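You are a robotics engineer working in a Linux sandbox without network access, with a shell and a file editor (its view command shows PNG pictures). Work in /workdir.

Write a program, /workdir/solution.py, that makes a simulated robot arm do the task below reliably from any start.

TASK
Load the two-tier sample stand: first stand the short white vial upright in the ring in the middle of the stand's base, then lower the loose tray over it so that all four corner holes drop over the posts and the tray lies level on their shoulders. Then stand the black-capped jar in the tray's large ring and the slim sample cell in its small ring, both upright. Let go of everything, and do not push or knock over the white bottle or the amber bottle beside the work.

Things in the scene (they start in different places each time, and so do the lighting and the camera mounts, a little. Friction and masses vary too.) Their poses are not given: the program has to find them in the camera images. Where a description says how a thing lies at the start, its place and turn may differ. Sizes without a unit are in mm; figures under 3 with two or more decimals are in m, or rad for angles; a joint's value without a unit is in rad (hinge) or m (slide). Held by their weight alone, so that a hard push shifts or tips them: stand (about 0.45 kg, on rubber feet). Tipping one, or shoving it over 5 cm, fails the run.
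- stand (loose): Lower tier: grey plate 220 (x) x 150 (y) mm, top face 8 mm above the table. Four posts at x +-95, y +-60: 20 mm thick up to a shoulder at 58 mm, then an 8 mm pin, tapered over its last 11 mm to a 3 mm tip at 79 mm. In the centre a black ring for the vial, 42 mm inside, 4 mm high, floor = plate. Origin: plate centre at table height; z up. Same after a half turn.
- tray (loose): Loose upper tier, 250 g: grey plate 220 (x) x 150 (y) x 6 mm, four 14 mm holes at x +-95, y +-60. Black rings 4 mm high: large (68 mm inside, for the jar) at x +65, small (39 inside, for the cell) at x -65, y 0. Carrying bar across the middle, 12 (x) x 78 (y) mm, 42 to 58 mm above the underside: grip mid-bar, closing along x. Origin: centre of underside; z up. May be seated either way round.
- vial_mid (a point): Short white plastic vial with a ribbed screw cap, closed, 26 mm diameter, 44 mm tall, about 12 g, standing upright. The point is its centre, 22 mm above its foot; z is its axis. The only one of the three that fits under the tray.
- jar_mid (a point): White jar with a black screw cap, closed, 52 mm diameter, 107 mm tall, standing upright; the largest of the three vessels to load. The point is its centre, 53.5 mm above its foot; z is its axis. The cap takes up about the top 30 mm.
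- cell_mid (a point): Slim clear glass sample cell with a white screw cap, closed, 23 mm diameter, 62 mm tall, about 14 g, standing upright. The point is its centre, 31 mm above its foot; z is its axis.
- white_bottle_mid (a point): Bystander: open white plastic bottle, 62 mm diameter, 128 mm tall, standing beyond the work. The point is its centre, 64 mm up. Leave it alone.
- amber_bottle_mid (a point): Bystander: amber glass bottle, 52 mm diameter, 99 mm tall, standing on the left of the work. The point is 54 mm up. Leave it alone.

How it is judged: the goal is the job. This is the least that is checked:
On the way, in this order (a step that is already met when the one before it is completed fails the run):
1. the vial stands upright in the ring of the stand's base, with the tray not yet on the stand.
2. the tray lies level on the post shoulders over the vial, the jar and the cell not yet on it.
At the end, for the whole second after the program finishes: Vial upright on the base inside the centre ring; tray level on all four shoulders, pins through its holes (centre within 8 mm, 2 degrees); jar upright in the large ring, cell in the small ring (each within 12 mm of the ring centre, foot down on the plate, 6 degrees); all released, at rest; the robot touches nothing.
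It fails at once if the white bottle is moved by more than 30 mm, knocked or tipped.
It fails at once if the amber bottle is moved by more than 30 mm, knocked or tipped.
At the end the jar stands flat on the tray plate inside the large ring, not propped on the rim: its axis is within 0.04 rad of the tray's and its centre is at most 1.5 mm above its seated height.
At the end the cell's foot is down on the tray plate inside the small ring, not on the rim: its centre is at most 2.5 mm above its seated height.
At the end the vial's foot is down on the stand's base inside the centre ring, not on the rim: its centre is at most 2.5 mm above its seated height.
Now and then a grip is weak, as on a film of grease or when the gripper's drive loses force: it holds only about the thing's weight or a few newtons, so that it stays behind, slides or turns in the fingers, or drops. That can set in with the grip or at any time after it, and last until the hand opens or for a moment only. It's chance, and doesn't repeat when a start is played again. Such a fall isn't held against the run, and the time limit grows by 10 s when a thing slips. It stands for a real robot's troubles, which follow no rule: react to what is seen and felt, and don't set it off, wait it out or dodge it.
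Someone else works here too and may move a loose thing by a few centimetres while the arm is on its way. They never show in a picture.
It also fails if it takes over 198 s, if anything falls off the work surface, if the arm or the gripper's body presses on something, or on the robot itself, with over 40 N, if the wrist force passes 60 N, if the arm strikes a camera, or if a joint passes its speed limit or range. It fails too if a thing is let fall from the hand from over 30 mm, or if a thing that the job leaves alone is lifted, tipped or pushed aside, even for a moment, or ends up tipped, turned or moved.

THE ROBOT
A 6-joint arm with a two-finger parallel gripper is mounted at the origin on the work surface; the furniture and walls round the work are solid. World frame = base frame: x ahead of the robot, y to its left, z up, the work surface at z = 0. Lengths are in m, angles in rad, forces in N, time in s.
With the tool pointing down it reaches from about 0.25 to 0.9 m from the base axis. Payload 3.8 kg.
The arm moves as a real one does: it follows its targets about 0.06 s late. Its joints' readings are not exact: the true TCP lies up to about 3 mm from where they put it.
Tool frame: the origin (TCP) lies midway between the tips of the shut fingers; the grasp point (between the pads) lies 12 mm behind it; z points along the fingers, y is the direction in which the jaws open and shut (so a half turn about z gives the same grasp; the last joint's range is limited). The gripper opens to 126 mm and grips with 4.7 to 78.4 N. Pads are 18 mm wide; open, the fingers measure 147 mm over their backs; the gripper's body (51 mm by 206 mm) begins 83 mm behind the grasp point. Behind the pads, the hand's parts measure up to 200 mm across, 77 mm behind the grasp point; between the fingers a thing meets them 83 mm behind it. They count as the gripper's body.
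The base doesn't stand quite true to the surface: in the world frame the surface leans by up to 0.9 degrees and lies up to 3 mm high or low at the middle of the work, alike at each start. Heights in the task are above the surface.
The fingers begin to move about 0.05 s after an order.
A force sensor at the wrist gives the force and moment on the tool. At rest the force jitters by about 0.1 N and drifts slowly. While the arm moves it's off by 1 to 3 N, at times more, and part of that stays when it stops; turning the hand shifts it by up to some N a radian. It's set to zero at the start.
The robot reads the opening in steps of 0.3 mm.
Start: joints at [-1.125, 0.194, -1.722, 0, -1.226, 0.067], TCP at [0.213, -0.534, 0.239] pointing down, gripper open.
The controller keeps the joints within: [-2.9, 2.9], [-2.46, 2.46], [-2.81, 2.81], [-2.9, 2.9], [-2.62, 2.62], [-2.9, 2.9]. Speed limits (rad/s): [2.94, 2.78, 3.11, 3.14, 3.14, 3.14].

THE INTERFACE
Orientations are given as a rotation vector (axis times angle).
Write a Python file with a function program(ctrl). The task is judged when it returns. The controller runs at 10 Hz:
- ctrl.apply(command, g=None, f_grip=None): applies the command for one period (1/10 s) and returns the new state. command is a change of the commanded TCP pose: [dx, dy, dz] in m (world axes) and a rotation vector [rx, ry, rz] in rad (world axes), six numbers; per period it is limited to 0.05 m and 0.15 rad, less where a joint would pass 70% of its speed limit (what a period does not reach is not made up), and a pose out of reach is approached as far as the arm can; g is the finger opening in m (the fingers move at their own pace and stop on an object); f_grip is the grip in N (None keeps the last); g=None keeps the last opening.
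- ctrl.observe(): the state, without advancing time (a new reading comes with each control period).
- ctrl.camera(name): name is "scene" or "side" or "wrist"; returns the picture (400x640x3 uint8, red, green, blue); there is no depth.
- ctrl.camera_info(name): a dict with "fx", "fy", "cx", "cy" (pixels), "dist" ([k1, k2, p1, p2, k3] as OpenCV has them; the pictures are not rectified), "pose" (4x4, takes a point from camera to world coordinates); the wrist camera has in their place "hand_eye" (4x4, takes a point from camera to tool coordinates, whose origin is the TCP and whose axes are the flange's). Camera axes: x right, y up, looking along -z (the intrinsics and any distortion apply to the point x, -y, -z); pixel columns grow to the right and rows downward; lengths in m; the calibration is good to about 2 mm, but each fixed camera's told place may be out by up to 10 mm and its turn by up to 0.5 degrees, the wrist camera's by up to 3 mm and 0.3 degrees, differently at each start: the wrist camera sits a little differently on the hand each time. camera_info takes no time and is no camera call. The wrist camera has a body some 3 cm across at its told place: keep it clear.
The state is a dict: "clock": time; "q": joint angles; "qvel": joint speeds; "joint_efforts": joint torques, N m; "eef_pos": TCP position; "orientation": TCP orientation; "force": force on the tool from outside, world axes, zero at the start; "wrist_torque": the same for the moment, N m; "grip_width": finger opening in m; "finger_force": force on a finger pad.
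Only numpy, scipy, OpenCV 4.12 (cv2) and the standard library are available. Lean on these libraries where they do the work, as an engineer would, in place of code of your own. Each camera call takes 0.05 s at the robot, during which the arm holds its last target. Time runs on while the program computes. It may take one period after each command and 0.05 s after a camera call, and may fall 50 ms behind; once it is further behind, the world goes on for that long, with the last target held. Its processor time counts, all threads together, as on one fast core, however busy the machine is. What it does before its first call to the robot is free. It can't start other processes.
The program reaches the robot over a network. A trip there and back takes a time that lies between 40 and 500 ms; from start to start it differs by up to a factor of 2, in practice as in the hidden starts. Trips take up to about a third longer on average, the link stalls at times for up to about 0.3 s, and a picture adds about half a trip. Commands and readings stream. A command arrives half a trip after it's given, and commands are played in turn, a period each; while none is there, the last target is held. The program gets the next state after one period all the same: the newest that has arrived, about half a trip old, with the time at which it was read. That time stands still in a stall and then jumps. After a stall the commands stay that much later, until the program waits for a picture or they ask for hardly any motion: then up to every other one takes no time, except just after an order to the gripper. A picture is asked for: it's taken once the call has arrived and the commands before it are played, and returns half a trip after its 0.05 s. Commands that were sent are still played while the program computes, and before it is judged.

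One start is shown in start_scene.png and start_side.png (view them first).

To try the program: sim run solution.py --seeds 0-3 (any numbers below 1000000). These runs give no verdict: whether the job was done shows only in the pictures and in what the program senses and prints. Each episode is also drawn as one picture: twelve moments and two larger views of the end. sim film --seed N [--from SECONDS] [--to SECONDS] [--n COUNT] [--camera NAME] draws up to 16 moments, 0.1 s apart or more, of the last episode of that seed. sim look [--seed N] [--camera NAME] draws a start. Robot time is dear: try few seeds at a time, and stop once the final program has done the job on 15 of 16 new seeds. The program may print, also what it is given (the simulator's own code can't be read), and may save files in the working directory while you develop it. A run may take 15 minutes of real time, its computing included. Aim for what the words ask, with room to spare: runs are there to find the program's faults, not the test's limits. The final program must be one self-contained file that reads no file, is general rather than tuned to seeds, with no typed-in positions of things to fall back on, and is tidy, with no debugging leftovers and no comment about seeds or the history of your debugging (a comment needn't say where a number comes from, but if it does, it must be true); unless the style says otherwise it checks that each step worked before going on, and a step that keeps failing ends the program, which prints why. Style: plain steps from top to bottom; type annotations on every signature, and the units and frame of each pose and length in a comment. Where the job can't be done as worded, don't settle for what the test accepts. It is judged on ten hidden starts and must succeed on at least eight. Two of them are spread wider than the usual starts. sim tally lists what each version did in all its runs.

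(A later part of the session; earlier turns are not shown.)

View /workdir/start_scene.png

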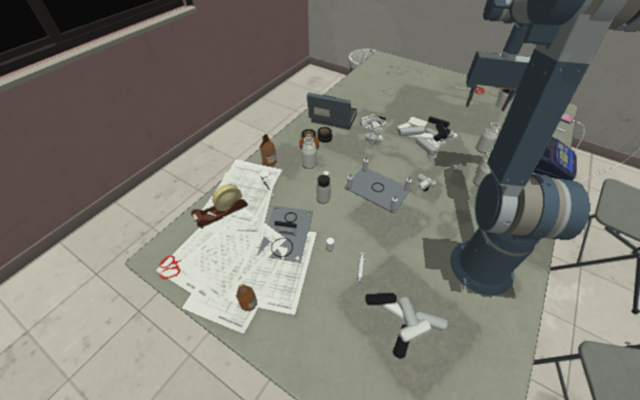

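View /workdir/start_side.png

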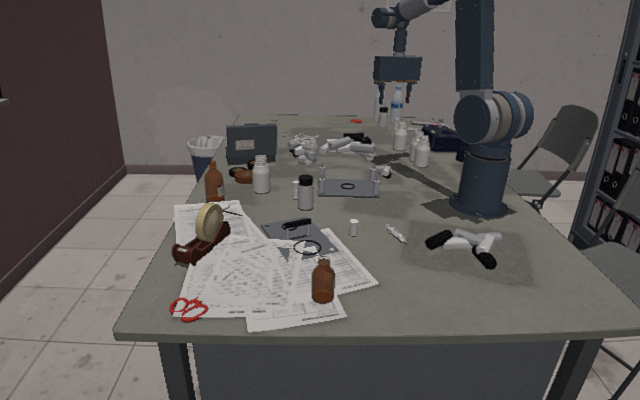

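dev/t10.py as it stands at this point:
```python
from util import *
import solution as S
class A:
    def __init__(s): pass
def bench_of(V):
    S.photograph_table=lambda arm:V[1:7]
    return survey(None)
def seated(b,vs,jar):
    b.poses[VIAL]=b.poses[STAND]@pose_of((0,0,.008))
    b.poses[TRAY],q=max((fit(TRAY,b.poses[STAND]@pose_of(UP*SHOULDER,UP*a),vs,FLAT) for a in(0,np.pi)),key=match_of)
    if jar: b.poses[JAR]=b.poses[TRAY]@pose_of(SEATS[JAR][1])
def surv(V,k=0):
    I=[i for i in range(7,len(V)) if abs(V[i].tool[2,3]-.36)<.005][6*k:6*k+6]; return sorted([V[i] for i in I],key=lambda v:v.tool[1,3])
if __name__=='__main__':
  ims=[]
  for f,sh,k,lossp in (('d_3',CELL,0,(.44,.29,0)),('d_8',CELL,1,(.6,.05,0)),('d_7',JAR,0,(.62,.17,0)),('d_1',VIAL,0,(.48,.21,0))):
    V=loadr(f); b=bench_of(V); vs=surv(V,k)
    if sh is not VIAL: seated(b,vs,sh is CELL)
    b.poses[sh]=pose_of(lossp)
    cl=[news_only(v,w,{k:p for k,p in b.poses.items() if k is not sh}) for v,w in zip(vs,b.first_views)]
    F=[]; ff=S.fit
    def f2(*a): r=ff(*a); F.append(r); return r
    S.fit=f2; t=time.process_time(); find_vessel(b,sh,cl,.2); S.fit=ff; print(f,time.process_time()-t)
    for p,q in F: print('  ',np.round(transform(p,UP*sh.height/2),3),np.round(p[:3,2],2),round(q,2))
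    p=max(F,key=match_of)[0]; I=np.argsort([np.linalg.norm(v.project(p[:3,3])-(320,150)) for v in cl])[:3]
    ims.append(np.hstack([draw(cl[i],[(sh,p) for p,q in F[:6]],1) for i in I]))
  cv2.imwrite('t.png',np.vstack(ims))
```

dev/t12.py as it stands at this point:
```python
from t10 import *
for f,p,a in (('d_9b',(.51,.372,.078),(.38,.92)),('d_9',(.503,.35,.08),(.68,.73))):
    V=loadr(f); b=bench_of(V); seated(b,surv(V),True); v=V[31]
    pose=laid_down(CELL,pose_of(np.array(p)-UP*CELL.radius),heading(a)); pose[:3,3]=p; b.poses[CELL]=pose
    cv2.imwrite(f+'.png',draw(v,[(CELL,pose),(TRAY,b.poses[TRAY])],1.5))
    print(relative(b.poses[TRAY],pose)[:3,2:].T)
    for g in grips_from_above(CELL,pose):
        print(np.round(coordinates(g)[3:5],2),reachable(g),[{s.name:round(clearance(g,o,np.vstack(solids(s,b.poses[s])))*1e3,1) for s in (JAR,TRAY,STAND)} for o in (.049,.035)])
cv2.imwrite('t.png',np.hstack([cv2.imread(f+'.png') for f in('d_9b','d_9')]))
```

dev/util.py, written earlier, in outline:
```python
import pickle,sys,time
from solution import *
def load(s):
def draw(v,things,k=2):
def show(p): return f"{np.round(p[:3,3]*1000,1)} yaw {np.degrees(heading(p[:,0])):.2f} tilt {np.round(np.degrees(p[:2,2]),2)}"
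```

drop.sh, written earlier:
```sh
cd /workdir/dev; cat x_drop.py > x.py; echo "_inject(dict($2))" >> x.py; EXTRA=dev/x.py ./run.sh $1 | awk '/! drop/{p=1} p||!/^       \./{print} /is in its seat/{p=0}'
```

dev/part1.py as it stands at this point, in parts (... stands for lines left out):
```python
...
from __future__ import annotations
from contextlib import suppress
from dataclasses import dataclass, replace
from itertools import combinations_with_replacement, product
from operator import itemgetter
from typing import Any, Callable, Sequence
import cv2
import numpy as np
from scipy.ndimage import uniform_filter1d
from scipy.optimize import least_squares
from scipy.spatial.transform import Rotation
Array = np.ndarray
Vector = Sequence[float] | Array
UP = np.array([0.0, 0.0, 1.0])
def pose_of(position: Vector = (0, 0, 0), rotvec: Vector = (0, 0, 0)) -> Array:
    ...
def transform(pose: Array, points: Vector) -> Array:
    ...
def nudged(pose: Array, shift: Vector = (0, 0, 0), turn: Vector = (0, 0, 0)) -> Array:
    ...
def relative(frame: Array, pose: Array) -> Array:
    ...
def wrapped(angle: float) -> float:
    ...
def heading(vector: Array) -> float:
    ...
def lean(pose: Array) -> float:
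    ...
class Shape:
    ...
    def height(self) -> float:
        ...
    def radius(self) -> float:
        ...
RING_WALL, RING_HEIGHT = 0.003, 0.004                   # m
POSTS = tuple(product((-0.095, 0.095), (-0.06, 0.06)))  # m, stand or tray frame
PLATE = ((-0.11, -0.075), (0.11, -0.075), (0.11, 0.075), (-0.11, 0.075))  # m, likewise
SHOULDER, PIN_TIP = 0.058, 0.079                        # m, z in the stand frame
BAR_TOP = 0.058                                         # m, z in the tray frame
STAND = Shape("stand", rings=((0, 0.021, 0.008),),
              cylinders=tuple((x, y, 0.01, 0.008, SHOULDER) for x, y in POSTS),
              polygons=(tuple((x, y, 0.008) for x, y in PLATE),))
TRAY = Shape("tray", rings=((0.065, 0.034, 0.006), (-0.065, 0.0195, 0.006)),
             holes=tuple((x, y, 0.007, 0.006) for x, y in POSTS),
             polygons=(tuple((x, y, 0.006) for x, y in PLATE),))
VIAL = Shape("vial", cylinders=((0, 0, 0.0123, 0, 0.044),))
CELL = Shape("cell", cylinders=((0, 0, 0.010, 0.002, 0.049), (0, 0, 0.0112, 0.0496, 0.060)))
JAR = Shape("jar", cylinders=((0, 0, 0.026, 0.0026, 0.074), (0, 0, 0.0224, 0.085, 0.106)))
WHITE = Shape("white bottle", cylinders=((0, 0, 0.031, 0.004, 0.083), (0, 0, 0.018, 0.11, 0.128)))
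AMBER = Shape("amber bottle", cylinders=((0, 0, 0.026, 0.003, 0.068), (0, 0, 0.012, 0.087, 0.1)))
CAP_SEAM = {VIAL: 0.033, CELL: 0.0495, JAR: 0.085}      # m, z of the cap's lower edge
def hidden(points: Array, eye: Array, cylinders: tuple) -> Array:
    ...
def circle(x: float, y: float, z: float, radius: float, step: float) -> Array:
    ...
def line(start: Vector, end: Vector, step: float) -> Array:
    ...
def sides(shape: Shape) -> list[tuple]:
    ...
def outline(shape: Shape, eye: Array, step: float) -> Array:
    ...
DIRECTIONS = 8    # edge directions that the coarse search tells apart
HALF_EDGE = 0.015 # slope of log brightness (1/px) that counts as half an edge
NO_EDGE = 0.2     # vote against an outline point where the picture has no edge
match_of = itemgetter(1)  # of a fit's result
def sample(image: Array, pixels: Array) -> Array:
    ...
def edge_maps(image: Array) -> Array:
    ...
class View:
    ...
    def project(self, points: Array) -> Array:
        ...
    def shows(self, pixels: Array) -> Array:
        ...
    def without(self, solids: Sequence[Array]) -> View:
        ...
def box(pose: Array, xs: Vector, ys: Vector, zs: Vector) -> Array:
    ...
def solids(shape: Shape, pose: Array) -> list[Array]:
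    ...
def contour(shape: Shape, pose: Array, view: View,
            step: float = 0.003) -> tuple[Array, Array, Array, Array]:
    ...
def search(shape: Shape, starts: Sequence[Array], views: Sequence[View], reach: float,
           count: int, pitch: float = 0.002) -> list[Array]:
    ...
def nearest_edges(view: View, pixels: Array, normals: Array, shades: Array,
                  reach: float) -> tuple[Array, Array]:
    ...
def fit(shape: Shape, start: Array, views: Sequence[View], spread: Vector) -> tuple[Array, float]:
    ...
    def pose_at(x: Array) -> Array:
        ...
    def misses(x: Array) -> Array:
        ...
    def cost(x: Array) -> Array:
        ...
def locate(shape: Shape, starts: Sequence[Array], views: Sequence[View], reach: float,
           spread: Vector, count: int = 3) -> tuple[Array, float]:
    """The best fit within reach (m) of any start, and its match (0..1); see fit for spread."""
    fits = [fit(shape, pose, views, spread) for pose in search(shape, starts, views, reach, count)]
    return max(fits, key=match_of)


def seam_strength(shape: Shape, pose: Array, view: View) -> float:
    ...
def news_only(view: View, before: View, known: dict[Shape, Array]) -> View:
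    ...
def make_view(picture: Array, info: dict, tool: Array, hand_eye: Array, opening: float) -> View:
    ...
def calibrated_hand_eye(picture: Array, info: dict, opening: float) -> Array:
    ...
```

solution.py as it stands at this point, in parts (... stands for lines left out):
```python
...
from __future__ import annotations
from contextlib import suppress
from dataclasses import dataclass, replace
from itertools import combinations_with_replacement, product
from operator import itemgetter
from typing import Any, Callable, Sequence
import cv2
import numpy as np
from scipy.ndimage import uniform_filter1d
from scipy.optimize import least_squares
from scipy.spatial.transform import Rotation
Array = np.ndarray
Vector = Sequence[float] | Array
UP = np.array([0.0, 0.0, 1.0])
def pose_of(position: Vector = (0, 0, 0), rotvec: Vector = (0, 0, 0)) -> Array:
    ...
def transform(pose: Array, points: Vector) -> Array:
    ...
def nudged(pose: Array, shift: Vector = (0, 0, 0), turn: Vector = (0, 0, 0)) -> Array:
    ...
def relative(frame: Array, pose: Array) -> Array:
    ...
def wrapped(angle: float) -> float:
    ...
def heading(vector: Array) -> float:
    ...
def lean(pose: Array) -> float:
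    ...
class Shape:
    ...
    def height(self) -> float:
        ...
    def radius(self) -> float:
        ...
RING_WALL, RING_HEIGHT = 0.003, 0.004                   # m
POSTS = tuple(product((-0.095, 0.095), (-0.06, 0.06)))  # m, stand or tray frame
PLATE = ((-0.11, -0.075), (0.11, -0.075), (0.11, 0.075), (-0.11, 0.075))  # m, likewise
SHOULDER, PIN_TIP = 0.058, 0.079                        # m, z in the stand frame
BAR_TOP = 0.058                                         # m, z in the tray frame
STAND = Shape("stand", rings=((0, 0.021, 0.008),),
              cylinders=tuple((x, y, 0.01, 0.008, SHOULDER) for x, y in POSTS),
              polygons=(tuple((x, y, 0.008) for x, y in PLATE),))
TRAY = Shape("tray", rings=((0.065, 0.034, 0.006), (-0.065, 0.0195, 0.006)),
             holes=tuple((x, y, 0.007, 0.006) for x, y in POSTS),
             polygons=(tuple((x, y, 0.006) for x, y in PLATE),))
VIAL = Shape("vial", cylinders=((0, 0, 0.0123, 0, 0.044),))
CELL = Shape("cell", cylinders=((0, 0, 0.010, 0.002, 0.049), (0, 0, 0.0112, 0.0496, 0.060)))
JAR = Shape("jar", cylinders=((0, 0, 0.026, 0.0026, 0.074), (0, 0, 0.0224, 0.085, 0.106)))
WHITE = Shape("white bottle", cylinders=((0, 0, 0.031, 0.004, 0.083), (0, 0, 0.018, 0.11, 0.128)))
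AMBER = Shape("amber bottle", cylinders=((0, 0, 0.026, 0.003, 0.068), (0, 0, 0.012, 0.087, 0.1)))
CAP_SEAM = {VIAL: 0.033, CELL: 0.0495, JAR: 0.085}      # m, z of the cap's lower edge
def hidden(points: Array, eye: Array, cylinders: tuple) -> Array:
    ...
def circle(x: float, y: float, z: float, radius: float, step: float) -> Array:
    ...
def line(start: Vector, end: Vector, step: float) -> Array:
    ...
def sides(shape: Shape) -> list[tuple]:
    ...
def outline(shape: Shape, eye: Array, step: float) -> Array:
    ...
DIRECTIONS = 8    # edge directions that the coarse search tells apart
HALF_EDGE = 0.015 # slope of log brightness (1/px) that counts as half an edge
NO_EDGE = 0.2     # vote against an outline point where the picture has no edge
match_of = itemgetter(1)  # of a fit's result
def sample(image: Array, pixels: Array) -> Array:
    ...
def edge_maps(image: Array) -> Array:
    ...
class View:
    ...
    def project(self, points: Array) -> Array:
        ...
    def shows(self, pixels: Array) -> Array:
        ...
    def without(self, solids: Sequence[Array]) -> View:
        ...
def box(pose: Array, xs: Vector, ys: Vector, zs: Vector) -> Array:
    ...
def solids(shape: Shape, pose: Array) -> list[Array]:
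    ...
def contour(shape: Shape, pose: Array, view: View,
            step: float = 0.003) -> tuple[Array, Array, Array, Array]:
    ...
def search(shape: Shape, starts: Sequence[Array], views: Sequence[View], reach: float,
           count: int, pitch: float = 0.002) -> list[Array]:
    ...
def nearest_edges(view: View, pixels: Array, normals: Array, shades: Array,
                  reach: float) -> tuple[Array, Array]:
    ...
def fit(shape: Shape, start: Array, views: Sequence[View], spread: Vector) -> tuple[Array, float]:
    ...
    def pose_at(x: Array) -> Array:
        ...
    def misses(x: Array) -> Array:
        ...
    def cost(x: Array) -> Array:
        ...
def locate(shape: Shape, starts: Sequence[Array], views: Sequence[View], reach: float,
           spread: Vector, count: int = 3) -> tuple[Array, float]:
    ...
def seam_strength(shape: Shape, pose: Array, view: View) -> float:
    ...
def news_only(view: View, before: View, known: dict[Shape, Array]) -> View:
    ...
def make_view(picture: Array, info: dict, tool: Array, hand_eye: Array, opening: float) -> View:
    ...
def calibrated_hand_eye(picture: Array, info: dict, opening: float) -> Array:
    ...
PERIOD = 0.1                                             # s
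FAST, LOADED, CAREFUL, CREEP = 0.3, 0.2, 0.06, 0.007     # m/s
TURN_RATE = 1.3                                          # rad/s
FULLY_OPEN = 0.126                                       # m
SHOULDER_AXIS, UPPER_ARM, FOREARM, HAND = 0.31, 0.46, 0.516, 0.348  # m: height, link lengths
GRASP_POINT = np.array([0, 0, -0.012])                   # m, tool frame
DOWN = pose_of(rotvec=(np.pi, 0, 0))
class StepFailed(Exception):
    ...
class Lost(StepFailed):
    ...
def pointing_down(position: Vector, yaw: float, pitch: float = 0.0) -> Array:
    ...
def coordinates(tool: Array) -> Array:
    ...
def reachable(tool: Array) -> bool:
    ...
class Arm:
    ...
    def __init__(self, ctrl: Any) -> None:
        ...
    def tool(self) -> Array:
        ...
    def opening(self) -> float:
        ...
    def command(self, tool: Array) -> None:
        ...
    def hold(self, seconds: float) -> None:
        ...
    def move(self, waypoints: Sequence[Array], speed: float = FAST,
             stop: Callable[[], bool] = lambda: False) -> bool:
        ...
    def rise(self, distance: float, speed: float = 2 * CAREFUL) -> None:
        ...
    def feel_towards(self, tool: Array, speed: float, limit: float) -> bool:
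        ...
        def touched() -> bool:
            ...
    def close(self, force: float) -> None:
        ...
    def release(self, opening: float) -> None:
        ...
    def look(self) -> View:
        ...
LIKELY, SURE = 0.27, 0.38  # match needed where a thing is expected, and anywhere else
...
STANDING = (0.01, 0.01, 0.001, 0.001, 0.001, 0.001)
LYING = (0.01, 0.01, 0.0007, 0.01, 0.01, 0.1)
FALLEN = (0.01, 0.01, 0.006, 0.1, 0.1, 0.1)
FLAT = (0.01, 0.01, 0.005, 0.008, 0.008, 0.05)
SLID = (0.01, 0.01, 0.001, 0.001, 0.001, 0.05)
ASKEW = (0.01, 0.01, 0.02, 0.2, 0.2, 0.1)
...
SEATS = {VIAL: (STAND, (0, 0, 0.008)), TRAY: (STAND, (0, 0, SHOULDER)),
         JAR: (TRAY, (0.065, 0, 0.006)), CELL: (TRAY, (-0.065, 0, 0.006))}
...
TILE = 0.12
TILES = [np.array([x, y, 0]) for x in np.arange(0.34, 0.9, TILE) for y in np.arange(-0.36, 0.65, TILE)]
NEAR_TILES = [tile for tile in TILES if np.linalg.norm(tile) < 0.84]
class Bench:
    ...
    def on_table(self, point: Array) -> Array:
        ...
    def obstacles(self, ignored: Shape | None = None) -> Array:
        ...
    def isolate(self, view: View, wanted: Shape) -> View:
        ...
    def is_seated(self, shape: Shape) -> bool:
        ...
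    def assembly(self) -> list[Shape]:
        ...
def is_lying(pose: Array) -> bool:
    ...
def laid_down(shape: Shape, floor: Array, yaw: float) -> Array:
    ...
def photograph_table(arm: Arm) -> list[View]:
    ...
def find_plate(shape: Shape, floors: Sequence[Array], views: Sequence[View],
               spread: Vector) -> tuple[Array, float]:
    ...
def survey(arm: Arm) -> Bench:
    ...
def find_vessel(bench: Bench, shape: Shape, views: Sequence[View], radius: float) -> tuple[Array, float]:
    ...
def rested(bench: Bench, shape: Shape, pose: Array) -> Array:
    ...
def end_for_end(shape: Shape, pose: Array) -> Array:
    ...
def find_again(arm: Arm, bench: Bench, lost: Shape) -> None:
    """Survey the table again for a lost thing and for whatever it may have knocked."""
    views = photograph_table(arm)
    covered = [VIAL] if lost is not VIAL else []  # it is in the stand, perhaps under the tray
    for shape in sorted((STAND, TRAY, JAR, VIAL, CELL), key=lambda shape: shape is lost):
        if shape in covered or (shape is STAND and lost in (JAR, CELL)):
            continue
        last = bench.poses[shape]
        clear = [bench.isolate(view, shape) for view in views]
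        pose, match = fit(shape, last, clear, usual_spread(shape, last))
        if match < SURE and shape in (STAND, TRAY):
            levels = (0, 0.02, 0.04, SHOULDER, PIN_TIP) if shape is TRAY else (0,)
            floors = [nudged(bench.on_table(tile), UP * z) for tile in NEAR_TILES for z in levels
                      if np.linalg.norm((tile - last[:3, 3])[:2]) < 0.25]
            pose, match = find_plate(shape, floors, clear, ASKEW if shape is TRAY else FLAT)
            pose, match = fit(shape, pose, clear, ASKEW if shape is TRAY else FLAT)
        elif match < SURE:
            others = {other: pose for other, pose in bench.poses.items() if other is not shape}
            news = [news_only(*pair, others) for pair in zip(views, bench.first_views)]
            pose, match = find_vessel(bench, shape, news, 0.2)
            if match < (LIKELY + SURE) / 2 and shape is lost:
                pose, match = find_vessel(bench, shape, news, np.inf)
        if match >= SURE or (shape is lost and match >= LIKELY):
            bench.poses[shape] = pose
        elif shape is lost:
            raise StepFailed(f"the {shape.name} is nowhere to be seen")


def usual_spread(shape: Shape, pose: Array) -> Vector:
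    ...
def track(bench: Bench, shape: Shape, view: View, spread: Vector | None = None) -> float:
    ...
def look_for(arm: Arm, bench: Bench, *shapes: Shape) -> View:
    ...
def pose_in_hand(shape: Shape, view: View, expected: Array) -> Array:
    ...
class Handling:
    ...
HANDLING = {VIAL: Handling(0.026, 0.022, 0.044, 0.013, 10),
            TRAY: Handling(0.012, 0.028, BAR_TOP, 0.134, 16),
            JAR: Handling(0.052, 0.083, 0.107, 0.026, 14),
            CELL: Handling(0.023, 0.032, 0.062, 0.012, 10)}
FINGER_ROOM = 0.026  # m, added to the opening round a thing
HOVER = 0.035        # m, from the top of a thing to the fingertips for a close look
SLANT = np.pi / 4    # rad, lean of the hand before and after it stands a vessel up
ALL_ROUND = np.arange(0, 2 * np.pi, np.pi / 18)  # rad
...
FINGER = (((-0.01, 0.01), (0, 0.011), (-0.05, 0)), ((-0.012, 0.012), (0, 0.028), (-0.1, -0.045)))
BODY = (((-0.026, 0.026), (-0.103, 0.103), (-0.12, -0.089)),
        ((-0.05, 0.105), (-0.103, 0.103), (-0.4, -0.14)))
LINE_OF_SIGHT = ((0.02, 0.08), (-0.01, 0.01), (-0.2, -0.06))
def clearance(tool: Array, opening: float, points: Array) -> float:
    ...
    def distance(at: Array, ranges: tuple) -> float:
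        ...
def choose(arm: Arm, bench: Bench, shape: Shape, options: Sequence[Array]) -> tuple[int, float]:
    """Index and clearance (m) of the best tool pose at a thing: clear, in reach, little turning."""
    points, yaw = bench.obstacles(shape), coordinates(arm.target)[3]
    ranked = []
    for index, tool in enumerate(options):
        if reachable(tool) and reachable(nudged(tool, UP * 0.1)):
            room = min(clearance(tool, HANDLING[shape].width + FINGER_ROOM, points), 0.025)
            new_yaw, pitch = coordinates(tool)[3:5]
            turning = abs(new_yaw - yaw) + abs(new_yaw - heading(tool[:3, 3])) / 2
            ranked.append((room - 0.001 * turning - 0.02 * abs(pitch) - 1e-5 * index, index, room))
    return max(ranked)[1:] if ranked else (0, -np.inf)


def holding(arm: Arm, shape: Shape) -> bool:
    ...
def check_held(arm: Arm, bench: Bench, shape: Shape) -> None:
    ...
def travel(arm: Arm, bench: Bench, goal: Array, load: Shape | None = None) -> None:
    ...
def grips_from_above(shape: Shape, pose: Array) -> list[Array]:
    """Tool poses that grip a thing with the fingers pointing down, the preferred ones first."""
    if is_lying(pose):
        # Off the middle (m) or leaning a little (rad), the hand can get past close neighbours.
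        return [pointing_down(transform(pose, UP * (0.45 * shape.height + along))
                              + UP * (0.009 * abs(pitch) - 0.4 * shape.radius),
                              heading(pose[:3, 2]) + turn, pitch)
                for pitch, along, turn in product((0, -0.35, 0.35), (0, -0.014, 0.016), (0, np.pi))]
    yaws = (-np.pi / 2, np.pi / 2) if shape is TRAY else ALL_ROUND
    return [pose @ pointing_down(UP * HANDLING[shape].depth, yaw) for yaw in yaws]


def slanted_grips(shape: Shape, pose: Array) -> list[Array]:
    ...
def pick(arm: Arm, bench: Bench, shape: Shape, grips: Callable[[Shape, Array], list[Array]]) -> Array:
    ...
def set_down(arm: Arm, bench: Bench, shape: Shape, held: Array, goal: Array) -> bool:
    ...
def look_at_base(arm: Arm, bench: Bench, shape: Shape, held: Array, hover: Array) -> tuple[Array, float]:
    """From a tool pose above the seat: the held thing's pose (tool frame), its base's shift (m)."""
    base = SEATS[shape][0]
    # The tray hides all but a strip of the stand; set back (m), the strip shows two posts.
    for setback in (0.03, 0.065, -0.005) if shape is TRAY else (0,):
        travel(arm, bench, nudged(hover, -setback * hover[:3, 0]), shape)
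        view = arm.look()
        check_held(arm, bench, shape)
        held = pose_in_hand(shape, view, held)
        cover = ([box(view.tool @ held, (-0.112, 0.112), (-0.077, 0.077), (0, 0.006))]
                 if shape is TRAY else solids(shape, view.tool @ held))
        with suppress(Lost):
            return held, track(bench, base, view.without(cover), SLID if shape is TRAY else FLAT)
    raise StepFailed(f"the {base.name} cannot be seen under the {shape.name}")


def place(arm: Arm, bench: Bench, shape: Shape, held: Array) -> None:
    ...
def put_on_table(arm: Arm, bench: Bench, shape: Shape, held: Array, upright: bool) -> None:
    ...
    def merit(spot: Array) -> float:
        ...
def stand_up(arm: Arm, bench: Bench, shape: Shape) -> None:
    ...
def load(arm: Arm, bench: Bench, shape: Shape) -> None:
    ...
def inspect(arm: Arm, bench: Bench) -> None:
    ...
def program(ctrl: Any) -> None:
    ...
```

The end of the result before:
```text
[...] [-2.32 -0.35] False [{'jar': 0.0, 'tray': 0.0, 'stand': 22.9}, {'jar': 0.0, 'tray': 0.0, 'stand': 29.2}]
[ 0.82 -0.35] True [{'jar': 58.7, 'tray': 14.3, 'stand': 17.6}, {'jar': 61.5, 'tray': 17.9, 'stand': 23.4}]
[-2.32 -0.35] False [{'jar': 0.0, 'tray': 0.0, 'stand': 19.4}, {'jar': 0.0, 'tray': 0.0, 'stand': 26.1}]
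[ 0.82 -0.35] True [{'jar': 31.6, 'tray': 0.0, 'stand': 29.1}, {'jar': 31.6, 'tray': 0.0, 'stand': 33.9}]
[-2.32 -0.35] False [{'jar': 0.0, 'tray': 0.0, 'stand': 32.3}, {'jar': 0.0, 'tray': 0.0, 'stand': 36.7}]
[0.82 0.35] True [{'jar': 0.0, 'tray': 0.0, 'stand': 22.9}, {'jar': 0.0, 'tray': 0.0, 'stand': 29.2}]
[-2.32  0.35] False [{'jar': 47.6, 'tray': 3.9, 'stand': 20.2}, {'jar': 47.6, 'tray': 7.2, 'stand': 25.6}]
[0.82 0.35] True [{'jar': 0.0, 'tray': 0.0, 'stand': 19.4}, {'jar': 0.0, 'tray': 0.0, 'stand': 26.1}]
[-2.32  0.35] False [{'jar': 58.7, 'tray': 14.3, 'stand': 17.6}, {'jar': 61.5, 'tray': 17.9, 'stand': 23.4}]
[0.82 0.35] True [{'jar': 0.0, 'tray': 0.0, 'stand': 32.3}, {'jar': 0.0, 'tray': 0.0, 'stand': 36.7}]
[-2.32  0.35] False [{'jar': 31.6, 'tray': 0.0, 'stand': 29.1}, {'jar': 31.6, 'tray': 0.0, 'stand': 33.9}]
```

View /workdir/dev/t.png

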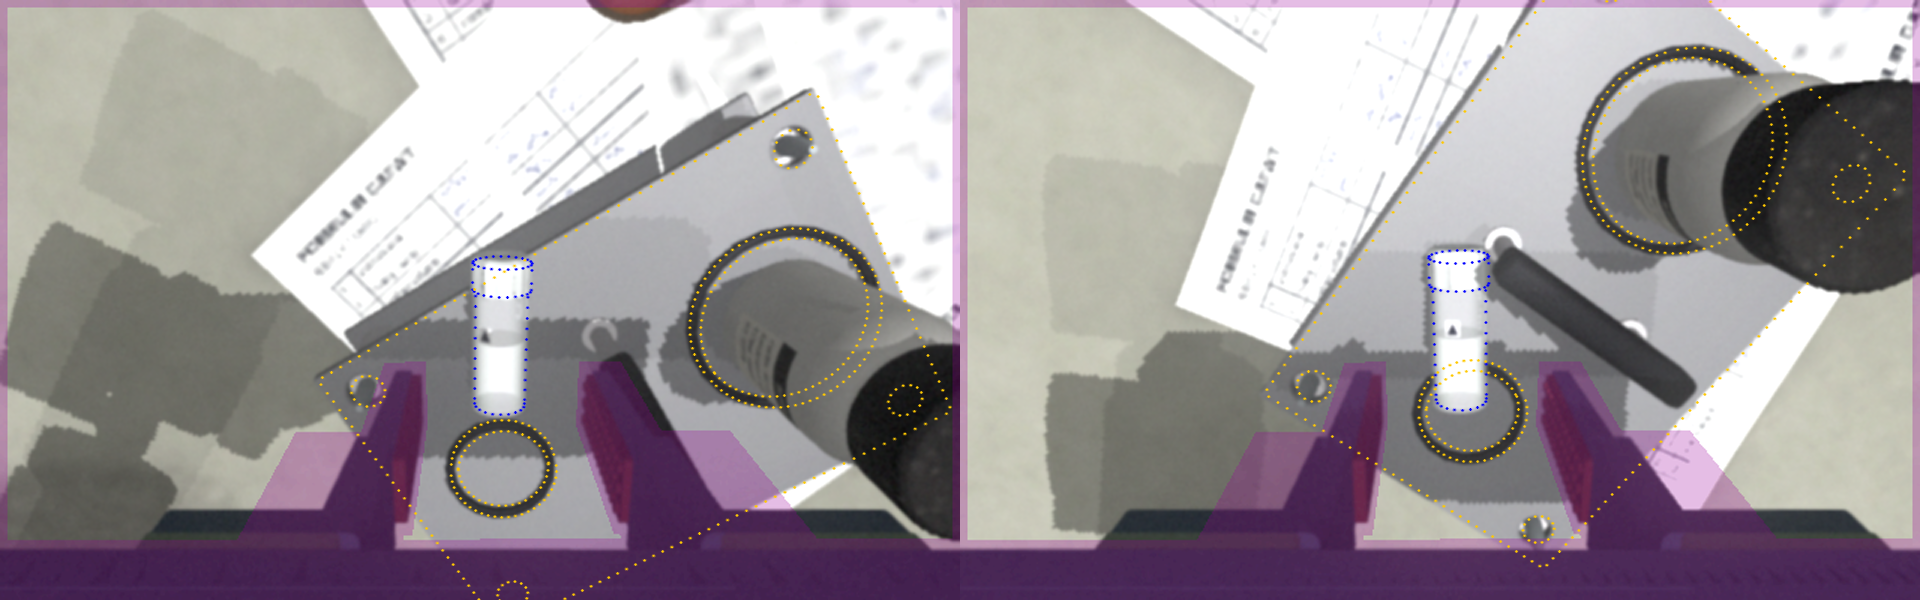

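```bash
cd /workdir/dev; python3 - <<'E'
s=open('part2.py').read()
def rep(a,b):
    global s
    assert s.count(a)==1,(s.count(a),a); s=s.replace(a,b)
rep("""                for pitch, along, turn in product((0, -0.35, 0.35), (0, -0.014, 0.016), (0, np.pi))]""","""                for pitch, along, turn in product((0, -0.35, 0.35, -0.65, 0.65), (0, -0.014, 0.016),
                                                  (0, np.pi))]""")
rep("or leaning a little (rad)","or leaning (rad)")
rep("(0.03, 0.065, -0.005) if shape is TRAY else (0,):","(0.03, 0.065, -0.005) if shape is TRAY else (0, 0.02):")
open('part2.py','w').write(s)
s=open('part1.py').read()
rep("""    return max(fits, key=match_of)
""","""    best = max(fits, key=match_of)
    return max(best, fit(shape, best[0], views, spread), key=match_of)
""")
open('part1.py','w').write(s)
s=open('part2.py').read()
rep("""            pose, match = fit(shape, pose, clear, ASKEW if shape is TRAY else FLAT)
""","")
open('part2.py','w').write(s)
E
bash drop.sh 9 cell=.93; bash drop.sh 13 tray=.9
```

```text
seed 9: ran (102.2 s, 7.62 s of it while the program computed)
  peaks (forces smoothed over 0.04 s; joint_speed as a share of its limit): {'wrist_N': 16.59, 'joint_speed': 0.38}; upsets: ['vial was moved 22 mm at 17.2 s']
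  printed:
    KEY 190871
    33 s: the vial is in its seat
    53 s: the tray is in its seat
    70 s: the jar is in its seat
       ! drop cell [0.503 0.335 0.222]
    79 s: the cell slipped out of the fingers
       . 91.5 again [0.64, 0.55, 0.22, 0.39, 0.29, 0.23, 0.21, 0.25, 0.18, 0.25, 0.28] [0.509 0.378 0.081] [0.41 0.91 0.06]
       . 95.7 #31 track cell [-0.5  0.   0. ] [0.39, 0.34, 0.28, 0.21, 0.34]  LYING [0.508 0.378 0.081] [0.41 0.91 0.06]
       . seam 0.058
       . seam 0.04
    96 s: there is no room for the hand at the cell
       . 97.4 #32 track cell [-0.6  0.7 -0. ] [0.37, 0.36, 0.29, 0.26, 0.37]  LYING [0.508 0.379 0.081] [0.42 0.91 0.06]
       . seam 0.057
       . seam 0.04
    97 s: there is no room for the hand at the cell
       . 99.1 #33 track cell [ 0.1 -0.  -0. ] [0.37, 0.35, 0.28, 0.25, 0.34]  LYING [0.508 0.379 0.081] [0.41 0.91 0.06]
       . seam 0.06
       . seam 0.035
    99 s: there is no room for the hand at the cell
       . 100.8 #34 track cell [-0.   0.2  0. ] [0.37, 0.36, 0.29, 0.25, 0.36]  LYING [0.508 0.379 0.081] [0.42 0.91 0.05]
       . seam 0.053
       . seam 0.043
    101 s: there is no room for the hand at the cell
    Stopped: the cell could not be loaded in five tries
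seed 9 drawn, picture: /workdir/pics/film_37_9.png
1 run
seed 13: ran (117.22 s, 6.25 s of it while the program computed)
  peaks (forces smoothed over 0.04 s; joint_speed as a share of its limit): {'wrist_N': 31.59, 'joint_speed': 0.36}; upsets: ['vial was moved 32 mm at 15.6 s']
  printed:
    KEY 199319
    32 s: the vial is in its seat
       ! drop tray [0.486 0.38  0.168]
    44 s: the tray slipped out of the fingers
       . locate stand [0.538 0.528 0.   ] [0.12, 0.09, 0.13]
       . locate tray [0.486 0.406 0.067] [0.6, 0.6, 0.6]
       . 54.9 again [0.23, 0.11, 0.12, 0.09, 0.13, 0.64, 0.55, 0.12, 0.6, 0.6, 0.6, 0.6] [0.486 0.406 0.067] [-0.07  0.23  0.97]
       . 58.8 #21 track tray [0.2 0.5 3.2] [0.72] 
       . 62.6 #22 hand tray [-3.5  0.3 11.3] [-0.3  0.7  0.1] [0.65]
       . 63.3 feel True 0.02 [ 1.6  1.2 11.4]
    65 s: the grip on the tray did not hold
       . 66.0 #23 track tray [ 3.6  3.3 -0.7] [0.7] 
       . 69.8 #24 hand tray [-0.6 -0.1  0.1] [ 0.1 -0.   0. ] [0.68]
       . 71.6 #25 hand tray [-0.1  0.1  0.2] [0.3 0.4 0.1] [0.68]
       . 71.6 #25 track stand [-0.1 -0.8  0.2] [0.56] 
       . 73.3 #26 hand tray [-0. -0. -0.] [0.  0.1 0. ] [0.68]
       . 76.0 feel True 0.007 [-0.   0.2  7. ]
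       . 78.6 #27 track tray [0.2 0.1 1. ] [0.74] SEAT [-0.2 -0.2  1. ] 0.1
    79 s: the tray is in its seat
    95 s: the jar is in its seat
    114 s: the cell is in its seat
    Done: the stand is loaded.
seed 13 drawn, picture: /workdir/pics/film_38_13.png
1 run
```

```bash
cd /workdir/dev; cp r_9.pkl d_9c.pkl; cat > t12.py <<'E'
from t10 import *
for f,p,a in (('d_9c',(.508,.378,.081),(.41,.91)),):
    V=loadr(f); b=bench_of(V); seated(b,surv(V),True); v=V[31]
    pose=laid_down(CELL,pose_of(np.array(p)-UP*CELL.radius),heading(a)); pose[:3,3]=p; b.poses[CELL]=pose
    print(relative(b.poses[TRAY],pose)[:3,2:].T)
    for g in grips_from_above(CELL,pose):
        print(np.round(coordinates(g)[3:5],2),reachable(g),reachable(nudged(g,UP*.1)),[{s.name:round(clearance(g,o,np.vstack(solids(s,b.poses[s])))*1e3,1) for s in (JAR,TRAY,STAND)} for o in (.049,.035)])
E
python3 t12.py
```

```text
[[ 0.5523688   0.8334946  -0.01324601]
 [-0.05098453  0.03557239  0.01845052]]
[1.15 0.  ] True True [{'jar': 0.0, 'tray': 0.0, 'stand': 18.0}, {'jar': 0.0, 'tray': 0.0, 'stand': 21.7}]
[-1.99  0.  ] False False [{'jar': 0.0, 'tray': 0.0, 'stand': 18.0}, {'jar': 0.0, 'tray': 0.0, 'stand': 21.7}]
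[1.15 0.  ] True True [{'jar': 0.0, 'tray': 0.0, 'stand': 9.6}, {'jar': 0.0, 'tray': 0.0, 'stand': 16.3}]
[-1.99  0.  ] False False [{'jar': 0.0, 'tray': 0.0, 'stand': 9.6}, {'jar': 0.0, 'tray': 0.0, 'stand': 16.3}]
[1.15 0.  ] True True [{'jar': 0.0, 'tray': 0.0, 'stand': 30.1}, {'jar': 0.0, 'tray': 0.0, 'stand': 32.8}]
[-1.99  0.  ] False False [{'jar': 0.0, 'tray': 0.0, 'stand': 30.1}, {'jar': 0.0, 'tray': 0.0, 'stand': 32.8}]
[ 1.15 -0.35] True True [{'jar': 0.0, 'tray': 0.0, 'stand': 16.6}, {'jar': 0.0, 'tray': 0.0, 'stand': 21.3}]
[-1.99 -0.35] False False [{'jar': 0.0, 'tray': 0.5, 'stand': 20.0}, {'jar': 0.0, 'tray': 2.2, 'stand': 24.4}]
[ 1.15 -0.35] True True [{'jar': 6.9, 'tray': 0.4, 'stand': 8.7}, {'jar': 6.9, 'tray': 3.6, 'stand': 15.3}]
[-1.99 -0.35] False False [{'jar': 0.0, 'tray': 0.0, 'stand': 10.1}, {'jar': 0.0, 'tray': 0.0, 'stand': 16.6}]
[ 1.15 -0.35] True True [{'jar': 0.0, 'tray': 0.0, 'stand': 29.5}, {'jar': 0.0, 'tray': 0.0, 'stand': 32.8}]
[-1.99 -0.35] False False [{'jar': 0.0, 'tray': 4.6, 'stand': 33.8}, {'jar': 0.0, 'tray': 9.8, 'stand': 36.2}]
[1.15 0.35] True True [{'jar': 0.0, 'tray': 0.5, 'stand': 20.0}, {'jar': 0.0, 'tray': 2.2, 'stand': 24.4}]
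[-1.99  0.35] True True [{'jar': 0.0, 'tray': 0.0, 'stand': 16.6}, {'jar': 0.0, 'tray': 0.0, 'stand': 21.3}]
[1.15 0.35] True True [{'jar': 0.0, 'tray': 0.0, 'stand': 10.1}, {'jar': 0.0, 'tray': 0.0, 'stand': 16.6}]
[-1.99  0.35] True True [{'jar': 6.9, 'tray': 0.4, 'stand': 8.7}, {'jar': 6.9, 'tray': 3.6, 'stand': 15.3}]
[1.15 0.35] True True [{'jar': 0.0, 'tray': 4.6, 'stand': 33.8}, {'jar': 0.0, 'tray': 9.8, 'stand': 36.2}]
[-1.99  0.35] True True [{'jar': 0.0, 'tray': 0.0, 'stand': 29.5}, {'jar': 0.0, 'tray': 0.0, 'stand': 32.8}]
[ 1.15 -0.65] False True [{'jar': 17.4, 'tray': 0.0, 'stand': 13.6}, {'jar': 17.4, 'tray': 2.5, 'stand': 18.9}]
[-1.99 -0.65] False False [{'jar': 7.8, 'tray': 0.5, 'stand': 21.3}, {'jar': 7.8, 'tray': 7.5, 'stand': 25.6}]
[ 1.15 -0.65] False True [{'jar': 31.0, 'tray': 3.1, 'stand': 8.0}, {'jar': 31.0, 'tray': 8.9, 'stand': 14.9}]
[-1.99 -0.65] False False [{'jar': 0.0, 'tray': 0.4, 'stand': 11.1}, {'jar': 0.0, 'tray': 0.4, 'stand': 17.2}]
[ 1.15 -0.65] False True [{'jar': 5.2, 'tray': 0.0, 'stand': 24.2}, {'jar': 5.2, 'tray': 0.0, 'stand': 26.1}]
[-1.99 -0.65] False False [{'jar': 20.6, 'tray': 5.8, 'stand': 35.8}, {'jar': 20.6, 'tray': 10.7, 'stand': 38.6}]
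[1.15 0.65] True True [{'jar': 7.8, 'tray': 0.5, 'stand': 21.3}, {'jar': 7.8, 'tray': 7.5, 'stand': 25.6}]
[-1.99  0.65] False True [{'jar': 17.4, 'tray': 0.0, 'stand': 13.6}, {'jar': 17.4, 'tray': 2.5, 'stand': 18.9}]
[1.15 0.65] True True [{'jar': 0.0, 'tray': 0.4, 'stand': 11.1}, {'jar': 0.0, 'tray': 0.4, 'stand': 17.2}]
[-1.99  0.65] False True [{'jar': 31.0, 'tray': 3.1, 'stand': 8.0}, {'jar': 31.0, 'tray': 8.9, 'stand': 14.9}]
[1.15 0.65] True True [{'jar': 20.6, 'tray': 5.8, 'stand': 35.8}, {'jar': 20.6, 'tray': 10.7, 'stand': 38.6}]
[-1.99  0.65] False True [{'jar': 5.2, 'tray': 0.0, 'stand': 24.2}, {'jar': 5.2, 'tray': 0.0, 'stand': 26.1}]
```

```bash
cd /workdir/dev; python3 - <<'E'
s=open('part2.py').read()
def rep(a,b):
    global s
    assert s.count(a)==1,(s.count(a),a); s=s.replace(a,b)
rep("""            ranked.append((room - 0.001 * turning - 0.02 * abs(pitch) - 1e-5 * index, index, room))
    return max(ranked)[1:]""","""            merit = room - 0.001 * turning - 0.02 * abs(pitch) - 1e-5 * index
            ranked.append((min(room, 0.006), merit, index, room))
    return max(ranked)[2:]""")
a=s.index("    covered = [VIAL]"); b=s.index("            others = {")
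s=s[:a]+'''    # Once loaded, the vial may be hidden by the tray. The lost thing is sought last.
    for shape in [other for other in (TRAY, JAR, CELL) if other is not lost] + [lost]:
        last = bench.poses[shape]
        clear = [bench.isolate(view, shape) for view in views]
        pose, match = fit(shape, last, clear, usual_spread(shape, last))
        if match < SURE and shape is TRAY:
            floors = [nudged(bench.on_table(tile), UP * z)
                      for tile in NEAR_TILES for z in (0, 0.02, 0.04, SHOULDER, PIN_TIP)
                      if np.linalg.norm((tile - last[:3, 3])[:2]) < 0.25]
            pose, match = find_plate(TRAY, floors, clear, ASKEW)
        elif match < SURE:
'''+s[b:]
open('part2.py','w').write(s)
E
bash drop.sh 9 cell=.93
```

```text
seed 9: ran (182.11 s, 10.08 s of it while the program computed)
  peaks (forces smoothed over 0.04 s; joint_speed as a share of its limit): {'wrist_N': 18.32, 'joint_speed': 0.42}; upsets: ['vial was moved 22 mm at 17.1 s']
  printed:
    KEY 190871
    32 s: the vial is in its seat
    52 s: the tray is in its seat
    69 s: the jar is in its seat
       ! drop cell [0.502 0.335 0.221]
    78 s: the cell slipped out of the fingers
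       . 90.3 again [0.64, 0.55, 0.23, 0.39, 0.29, 0.25, 0.22, 0.28, 0.25, 0.3, 0.17] [0.504 0.378 0.081] [0.42 0.91 0.06]
       . 95.6 #31 track cell [1.1 3.6 0. ] [0.39, 0.38, 0.19, 0.25, 0.39]  LYING [0.505 0.382 0.081] [0.4  0.91 0.06]
       . seam 0.035
       . seam 0.003
       . 99.2 #32 track cell [0.2 0.2 0. ] [0.36, 0.36, 0.24, 0.2, 0.37]  LYING [0.506 0.382 0.081] [0.41 0.91 0.06]
       . 103.2 #33 hand cell [ 0.2 -0.2  0.2] [-0.  -0.2 -0. ] [0.3, 0.28, 0.3, 0.26, 0.3]
       . 111.0 #34 hand cell [ 0.  -0.1 -0.1] [ 0.  -0.2  0. ] [0.32, 0.22, 0.28, 0.19, 0.28]
       . 113.5 feel True 0.007 [-0.8 -0.1  9. ]
       . 119.4 #35 track cell [0. 0. 0.] [0.07, 0.33, 0.2, 0.24, 0.33]  LYING [ 0.504 -0.018  0.011] [0.34 0.94 0.01]
       . 121.0 #36 track cell [0. 0. 0.] [0.09, 0.27, 0.21, 0.23, 0.27]  LYING [ 0.504 -0.018  0.011] [0.34 0.94 0.01]
    121 s: the cell is not where it was
       . 136.0 again [0.69, 0.58, 0.33, 0.36, 0.35, 0.29, 0.35, 0.24, 0.32, 0.16, 0.17] [ 0.494 -0.018  0.011] [0.38 0.92 0.01]
       . 139.8 #43 track cell [ 3.  -0.6 -0. ] [0.31, 0.38, 0.23, 0.16, 0.39]  LYING [ 0.497 -0.019  0.011] [0.33 0.94 0.01]
       . seam 0.152
       . seam 0.001
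       . 145.0 #44 track cell [ 0.  -2.1  0. ] [0.3, 0.31, 0.21, 0.23, 0.3]  LYING [ 0.497 -0.021  0.011] [0.33 0.94 0.01]
       . 149.4 #45 hand cell [-0.5 -0.  -0.9] [-0.   0.2 -0. ] [0.32, 0.32, 0.21, 0.14, 0.33]
       . 155.2 #46 hand cell [-0.1  0.2 -0. ] [0. 0. 0.] [0.37, 0.37, 0.24, 0.24, 0.39]
       . 158.5 feel True 0.007 [0.2 0.4 3.9]
       . 163.5 #47 track cell [ 1.   0.3 -0. ] [0.37, 0.37, 0.18, 0.12, 0.37] 
       . 167.8 #48 hand cell [-2.1 -0.2  3.2] [-0.  -0.2 -0. ] [0.32, 0.41, 0.25, 0.16, 0.43]
       . 170.8 #49 hand cell [-0.  0.  0.] [ 0.  -0.1  0. ] [0.38, 0.38, 0.22, 0.22, 0.38]
       . 170.8 #49 track tray [-0.6  1.3  0.9] [0.68] SEAT [-0.2 -0.4  1.2] 0.2
       . 172.3 #50 hand cell [-0.1 -0.1 -0.1] [ 0. -0.  0.] [0.38, 0.38, 0.21, 0.21, 0.38]
       . 175.8 feel True 0.007 [0.1 0.3 2.3]
       . 178.6 #51 track tray [-0.3 -0.  -0.1] [0.66] SEAT [-0.5 -0.4  1.1] 0.2
       . 178.7 #51 track cell [ 1.6  1.6 -0. ] [0.46, 0.46, 0.27, 0.16, 0.47] SEAT [2.1 1.3 0.1] 0.1
    179 s: the cell is in its seat
    Done: the stand is loaded.
seed 9 drawn, picture: /workdir/pics/film_39_9.png
1 run
```

```bash
cd /workdir/dev; cat > t13.py <<'E'
from util import *
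import glob
from multiprocessing import Pool
cv2.setNumThreads(1)
name=sys.argv[1]; sh={'cell':CELL,'vial':VIAL}[name]; H=HANDLING[sh]; wd={'cell':.0215,'vial':.0247}[name]
C={'hand':[],'up':[],'lie':[]}
for f in ['r_%d'%i for i in (2,4,5,6,7,10,11,12,13)]:
    V=loadr(f); h=[];u=[]
    for v in V[7:]:
        if lean(v.tool@DOWN)>.05: continue
        if abs(v.st['grip_width']-wd)<.001 and v.st['finger_force']>8:
            loc=replace(v,camera=relative(v.tool,v.camera),tool=np.eye(4)); p=pose_of((0,0,H.depth))@DOWN; sp=(.001,.001,.0003,.001,.003,.001)
            if fit(sh,p,[loc],sp)[1]>.25: h.append((p,[loc],sp))
        if abs(v.st['grip_width']-H.width-FINGER_ROOM)<.001:
            p,q=locate(sh,[pose_of(v.tool[:3,3]-UP*(H.top+.035))],[v],.006,STANDING)
            if q>.3: u.append((p,[v],STANDING))
    C['hand']+=h[:2]; C['up']+=u[:2]
L={'cell':(('r_9',31,(.505,.382,.081),(.4,.91)),('r_9',43,(.497,-.019,.011),(.33,.94)),('r_9',44,(.497,-.021,.011),(.33,.94)),('d_8',39,(.594,.029,.013),(-.87,-.5)),('d_8',45,(.544,.177,.014),(-.35,-.94)),('lay_0',16,(.448,.047,.0124),(-.548,.836)),('lay_0',17,(.448,.047,.0124),(-.548,.836)),('lay_0',19,(.448,.047,.0124),(-.548,.836))),
 'vial':(('d_1',15,(.547,.2,.014),(.99,-.13)),('r_10',15,(.486,-.385,.009),(.51,.86)),('r_10',19,(.51,-.058,.012),(-.02,1)),('lay_0',11,(.372,-.053,.0124),(.374,.927)))}[name]
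for f,i,p,a in L:
    pose=laid_down(sh,pose_of(),heading(a)); pose[:3,3]=p; v=loadr(f)[i]; C['lie'].append((fit(sh,pose,[v],LYING)[0],[v],LYING))
print({k:len(v) for k,v in C.items()})
def ev(cyl): return {k:np.array([fit(Shape(name,cylinders=cyl),p,vs,sp)[1] for p,vs,sp in c]) for k,c in C.items()}
M={'cell':[(lambda x:((0,0,x[0],x[1],x[2]),(0,0,x[3],x[2],x[4])),[10,2,49.5,11.2,60]),(lambda x:((0,0,x[0],x[1],x[5]),(0,0,x[6],x[5],x[2]),(0,0,x[3],x[2],x[4])),[9.8,2,49.5,11.2,60,29,10.2])],
 'vial':[(lambda x:((0,0,x[0],x[1],x[2]),),[12.3,0,44])]}[name]
def go(k):
    mk,x=M[k]; x=np.array(x,float); f=lambda x:np.mean([v.mean() for v in ev(mk(x*1e-3)).values()])
    rep=lambda:print(k,x,{a:(round(b.min(),2),round(b.mean(),2)) for a,b in ev(mk(x*1e-3)).items()},flush=True)
    best=f(x); rep()
    for st in (1,.5,.25):
      for r in range(2):
        for i in range(len(x)):
            for s in(-1,1):
                y=x.copy();y[i]+=s*st; q=f(y)
                if q>best+.001: best,x=q,y
    rep()
Pool(2).map(go,range(len(M)),1)
E
export OMP_NUM_THREADS=1; python3 t13.py cell > c.txt & python3 t13.py vial; wait; cat c.txt
```

```text
{'hand': 17, 'up': 16, 'lie': 4}
0 [12.3  0.  44. ] {'hand': (np.float64(0.26), np.float64(0.33)), 'up': (np.float64(0.33), np.float64(0.44)), 'lie': (np.float64(0.42), np.float64(0.49))}
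0 [12.3   0.25 44.  ] {'hand': (np.float64(0.26), np.float64(0.35)), 'up': (np.float64(0.33), np.float64(0.44)), 'lie': (np.float64(0.41), np.float64(0.48))}
{'hand': 18, 'up': 18, 'lie': 8}
0 [10.   2.  49.5 11.2 60. ] {'hand': (np.float64(0.27), np.float64(0.35)), 'up': (np.float64(0.34), np.float64(0.46)), 'lie': (np.float64(0.31), np.float64(0.39))}
1 [ 9.8  2.  49.5 11.2 60.  29.  10.2] {'hand': (np.float64(0.32), np.float64(0.4)), 'up': (np.float64(0.35), np.float64(0.47)), 'lie': (np.float64(0.28), np.float64(0.36))}
0 [ 9.75  2.75 48.5  11.2  59.75] {'hand': (np.float64(0.32), np.float64(0.4)), 'up': (np.float64(0.35), np.float64(0.47)), 'lie': (np.float64(0.31), np.float64(0.36))}
1 [ 9.8   2.   48.5  11.2  60.   30.25 10.2 ] {'hand': (np.float64(0.39), np.float64(0.44)), 'up': (np.float64(0.37), np.float64(0.49)), 'lie': (np.float64(0.32), np.float64(0.37))}
```

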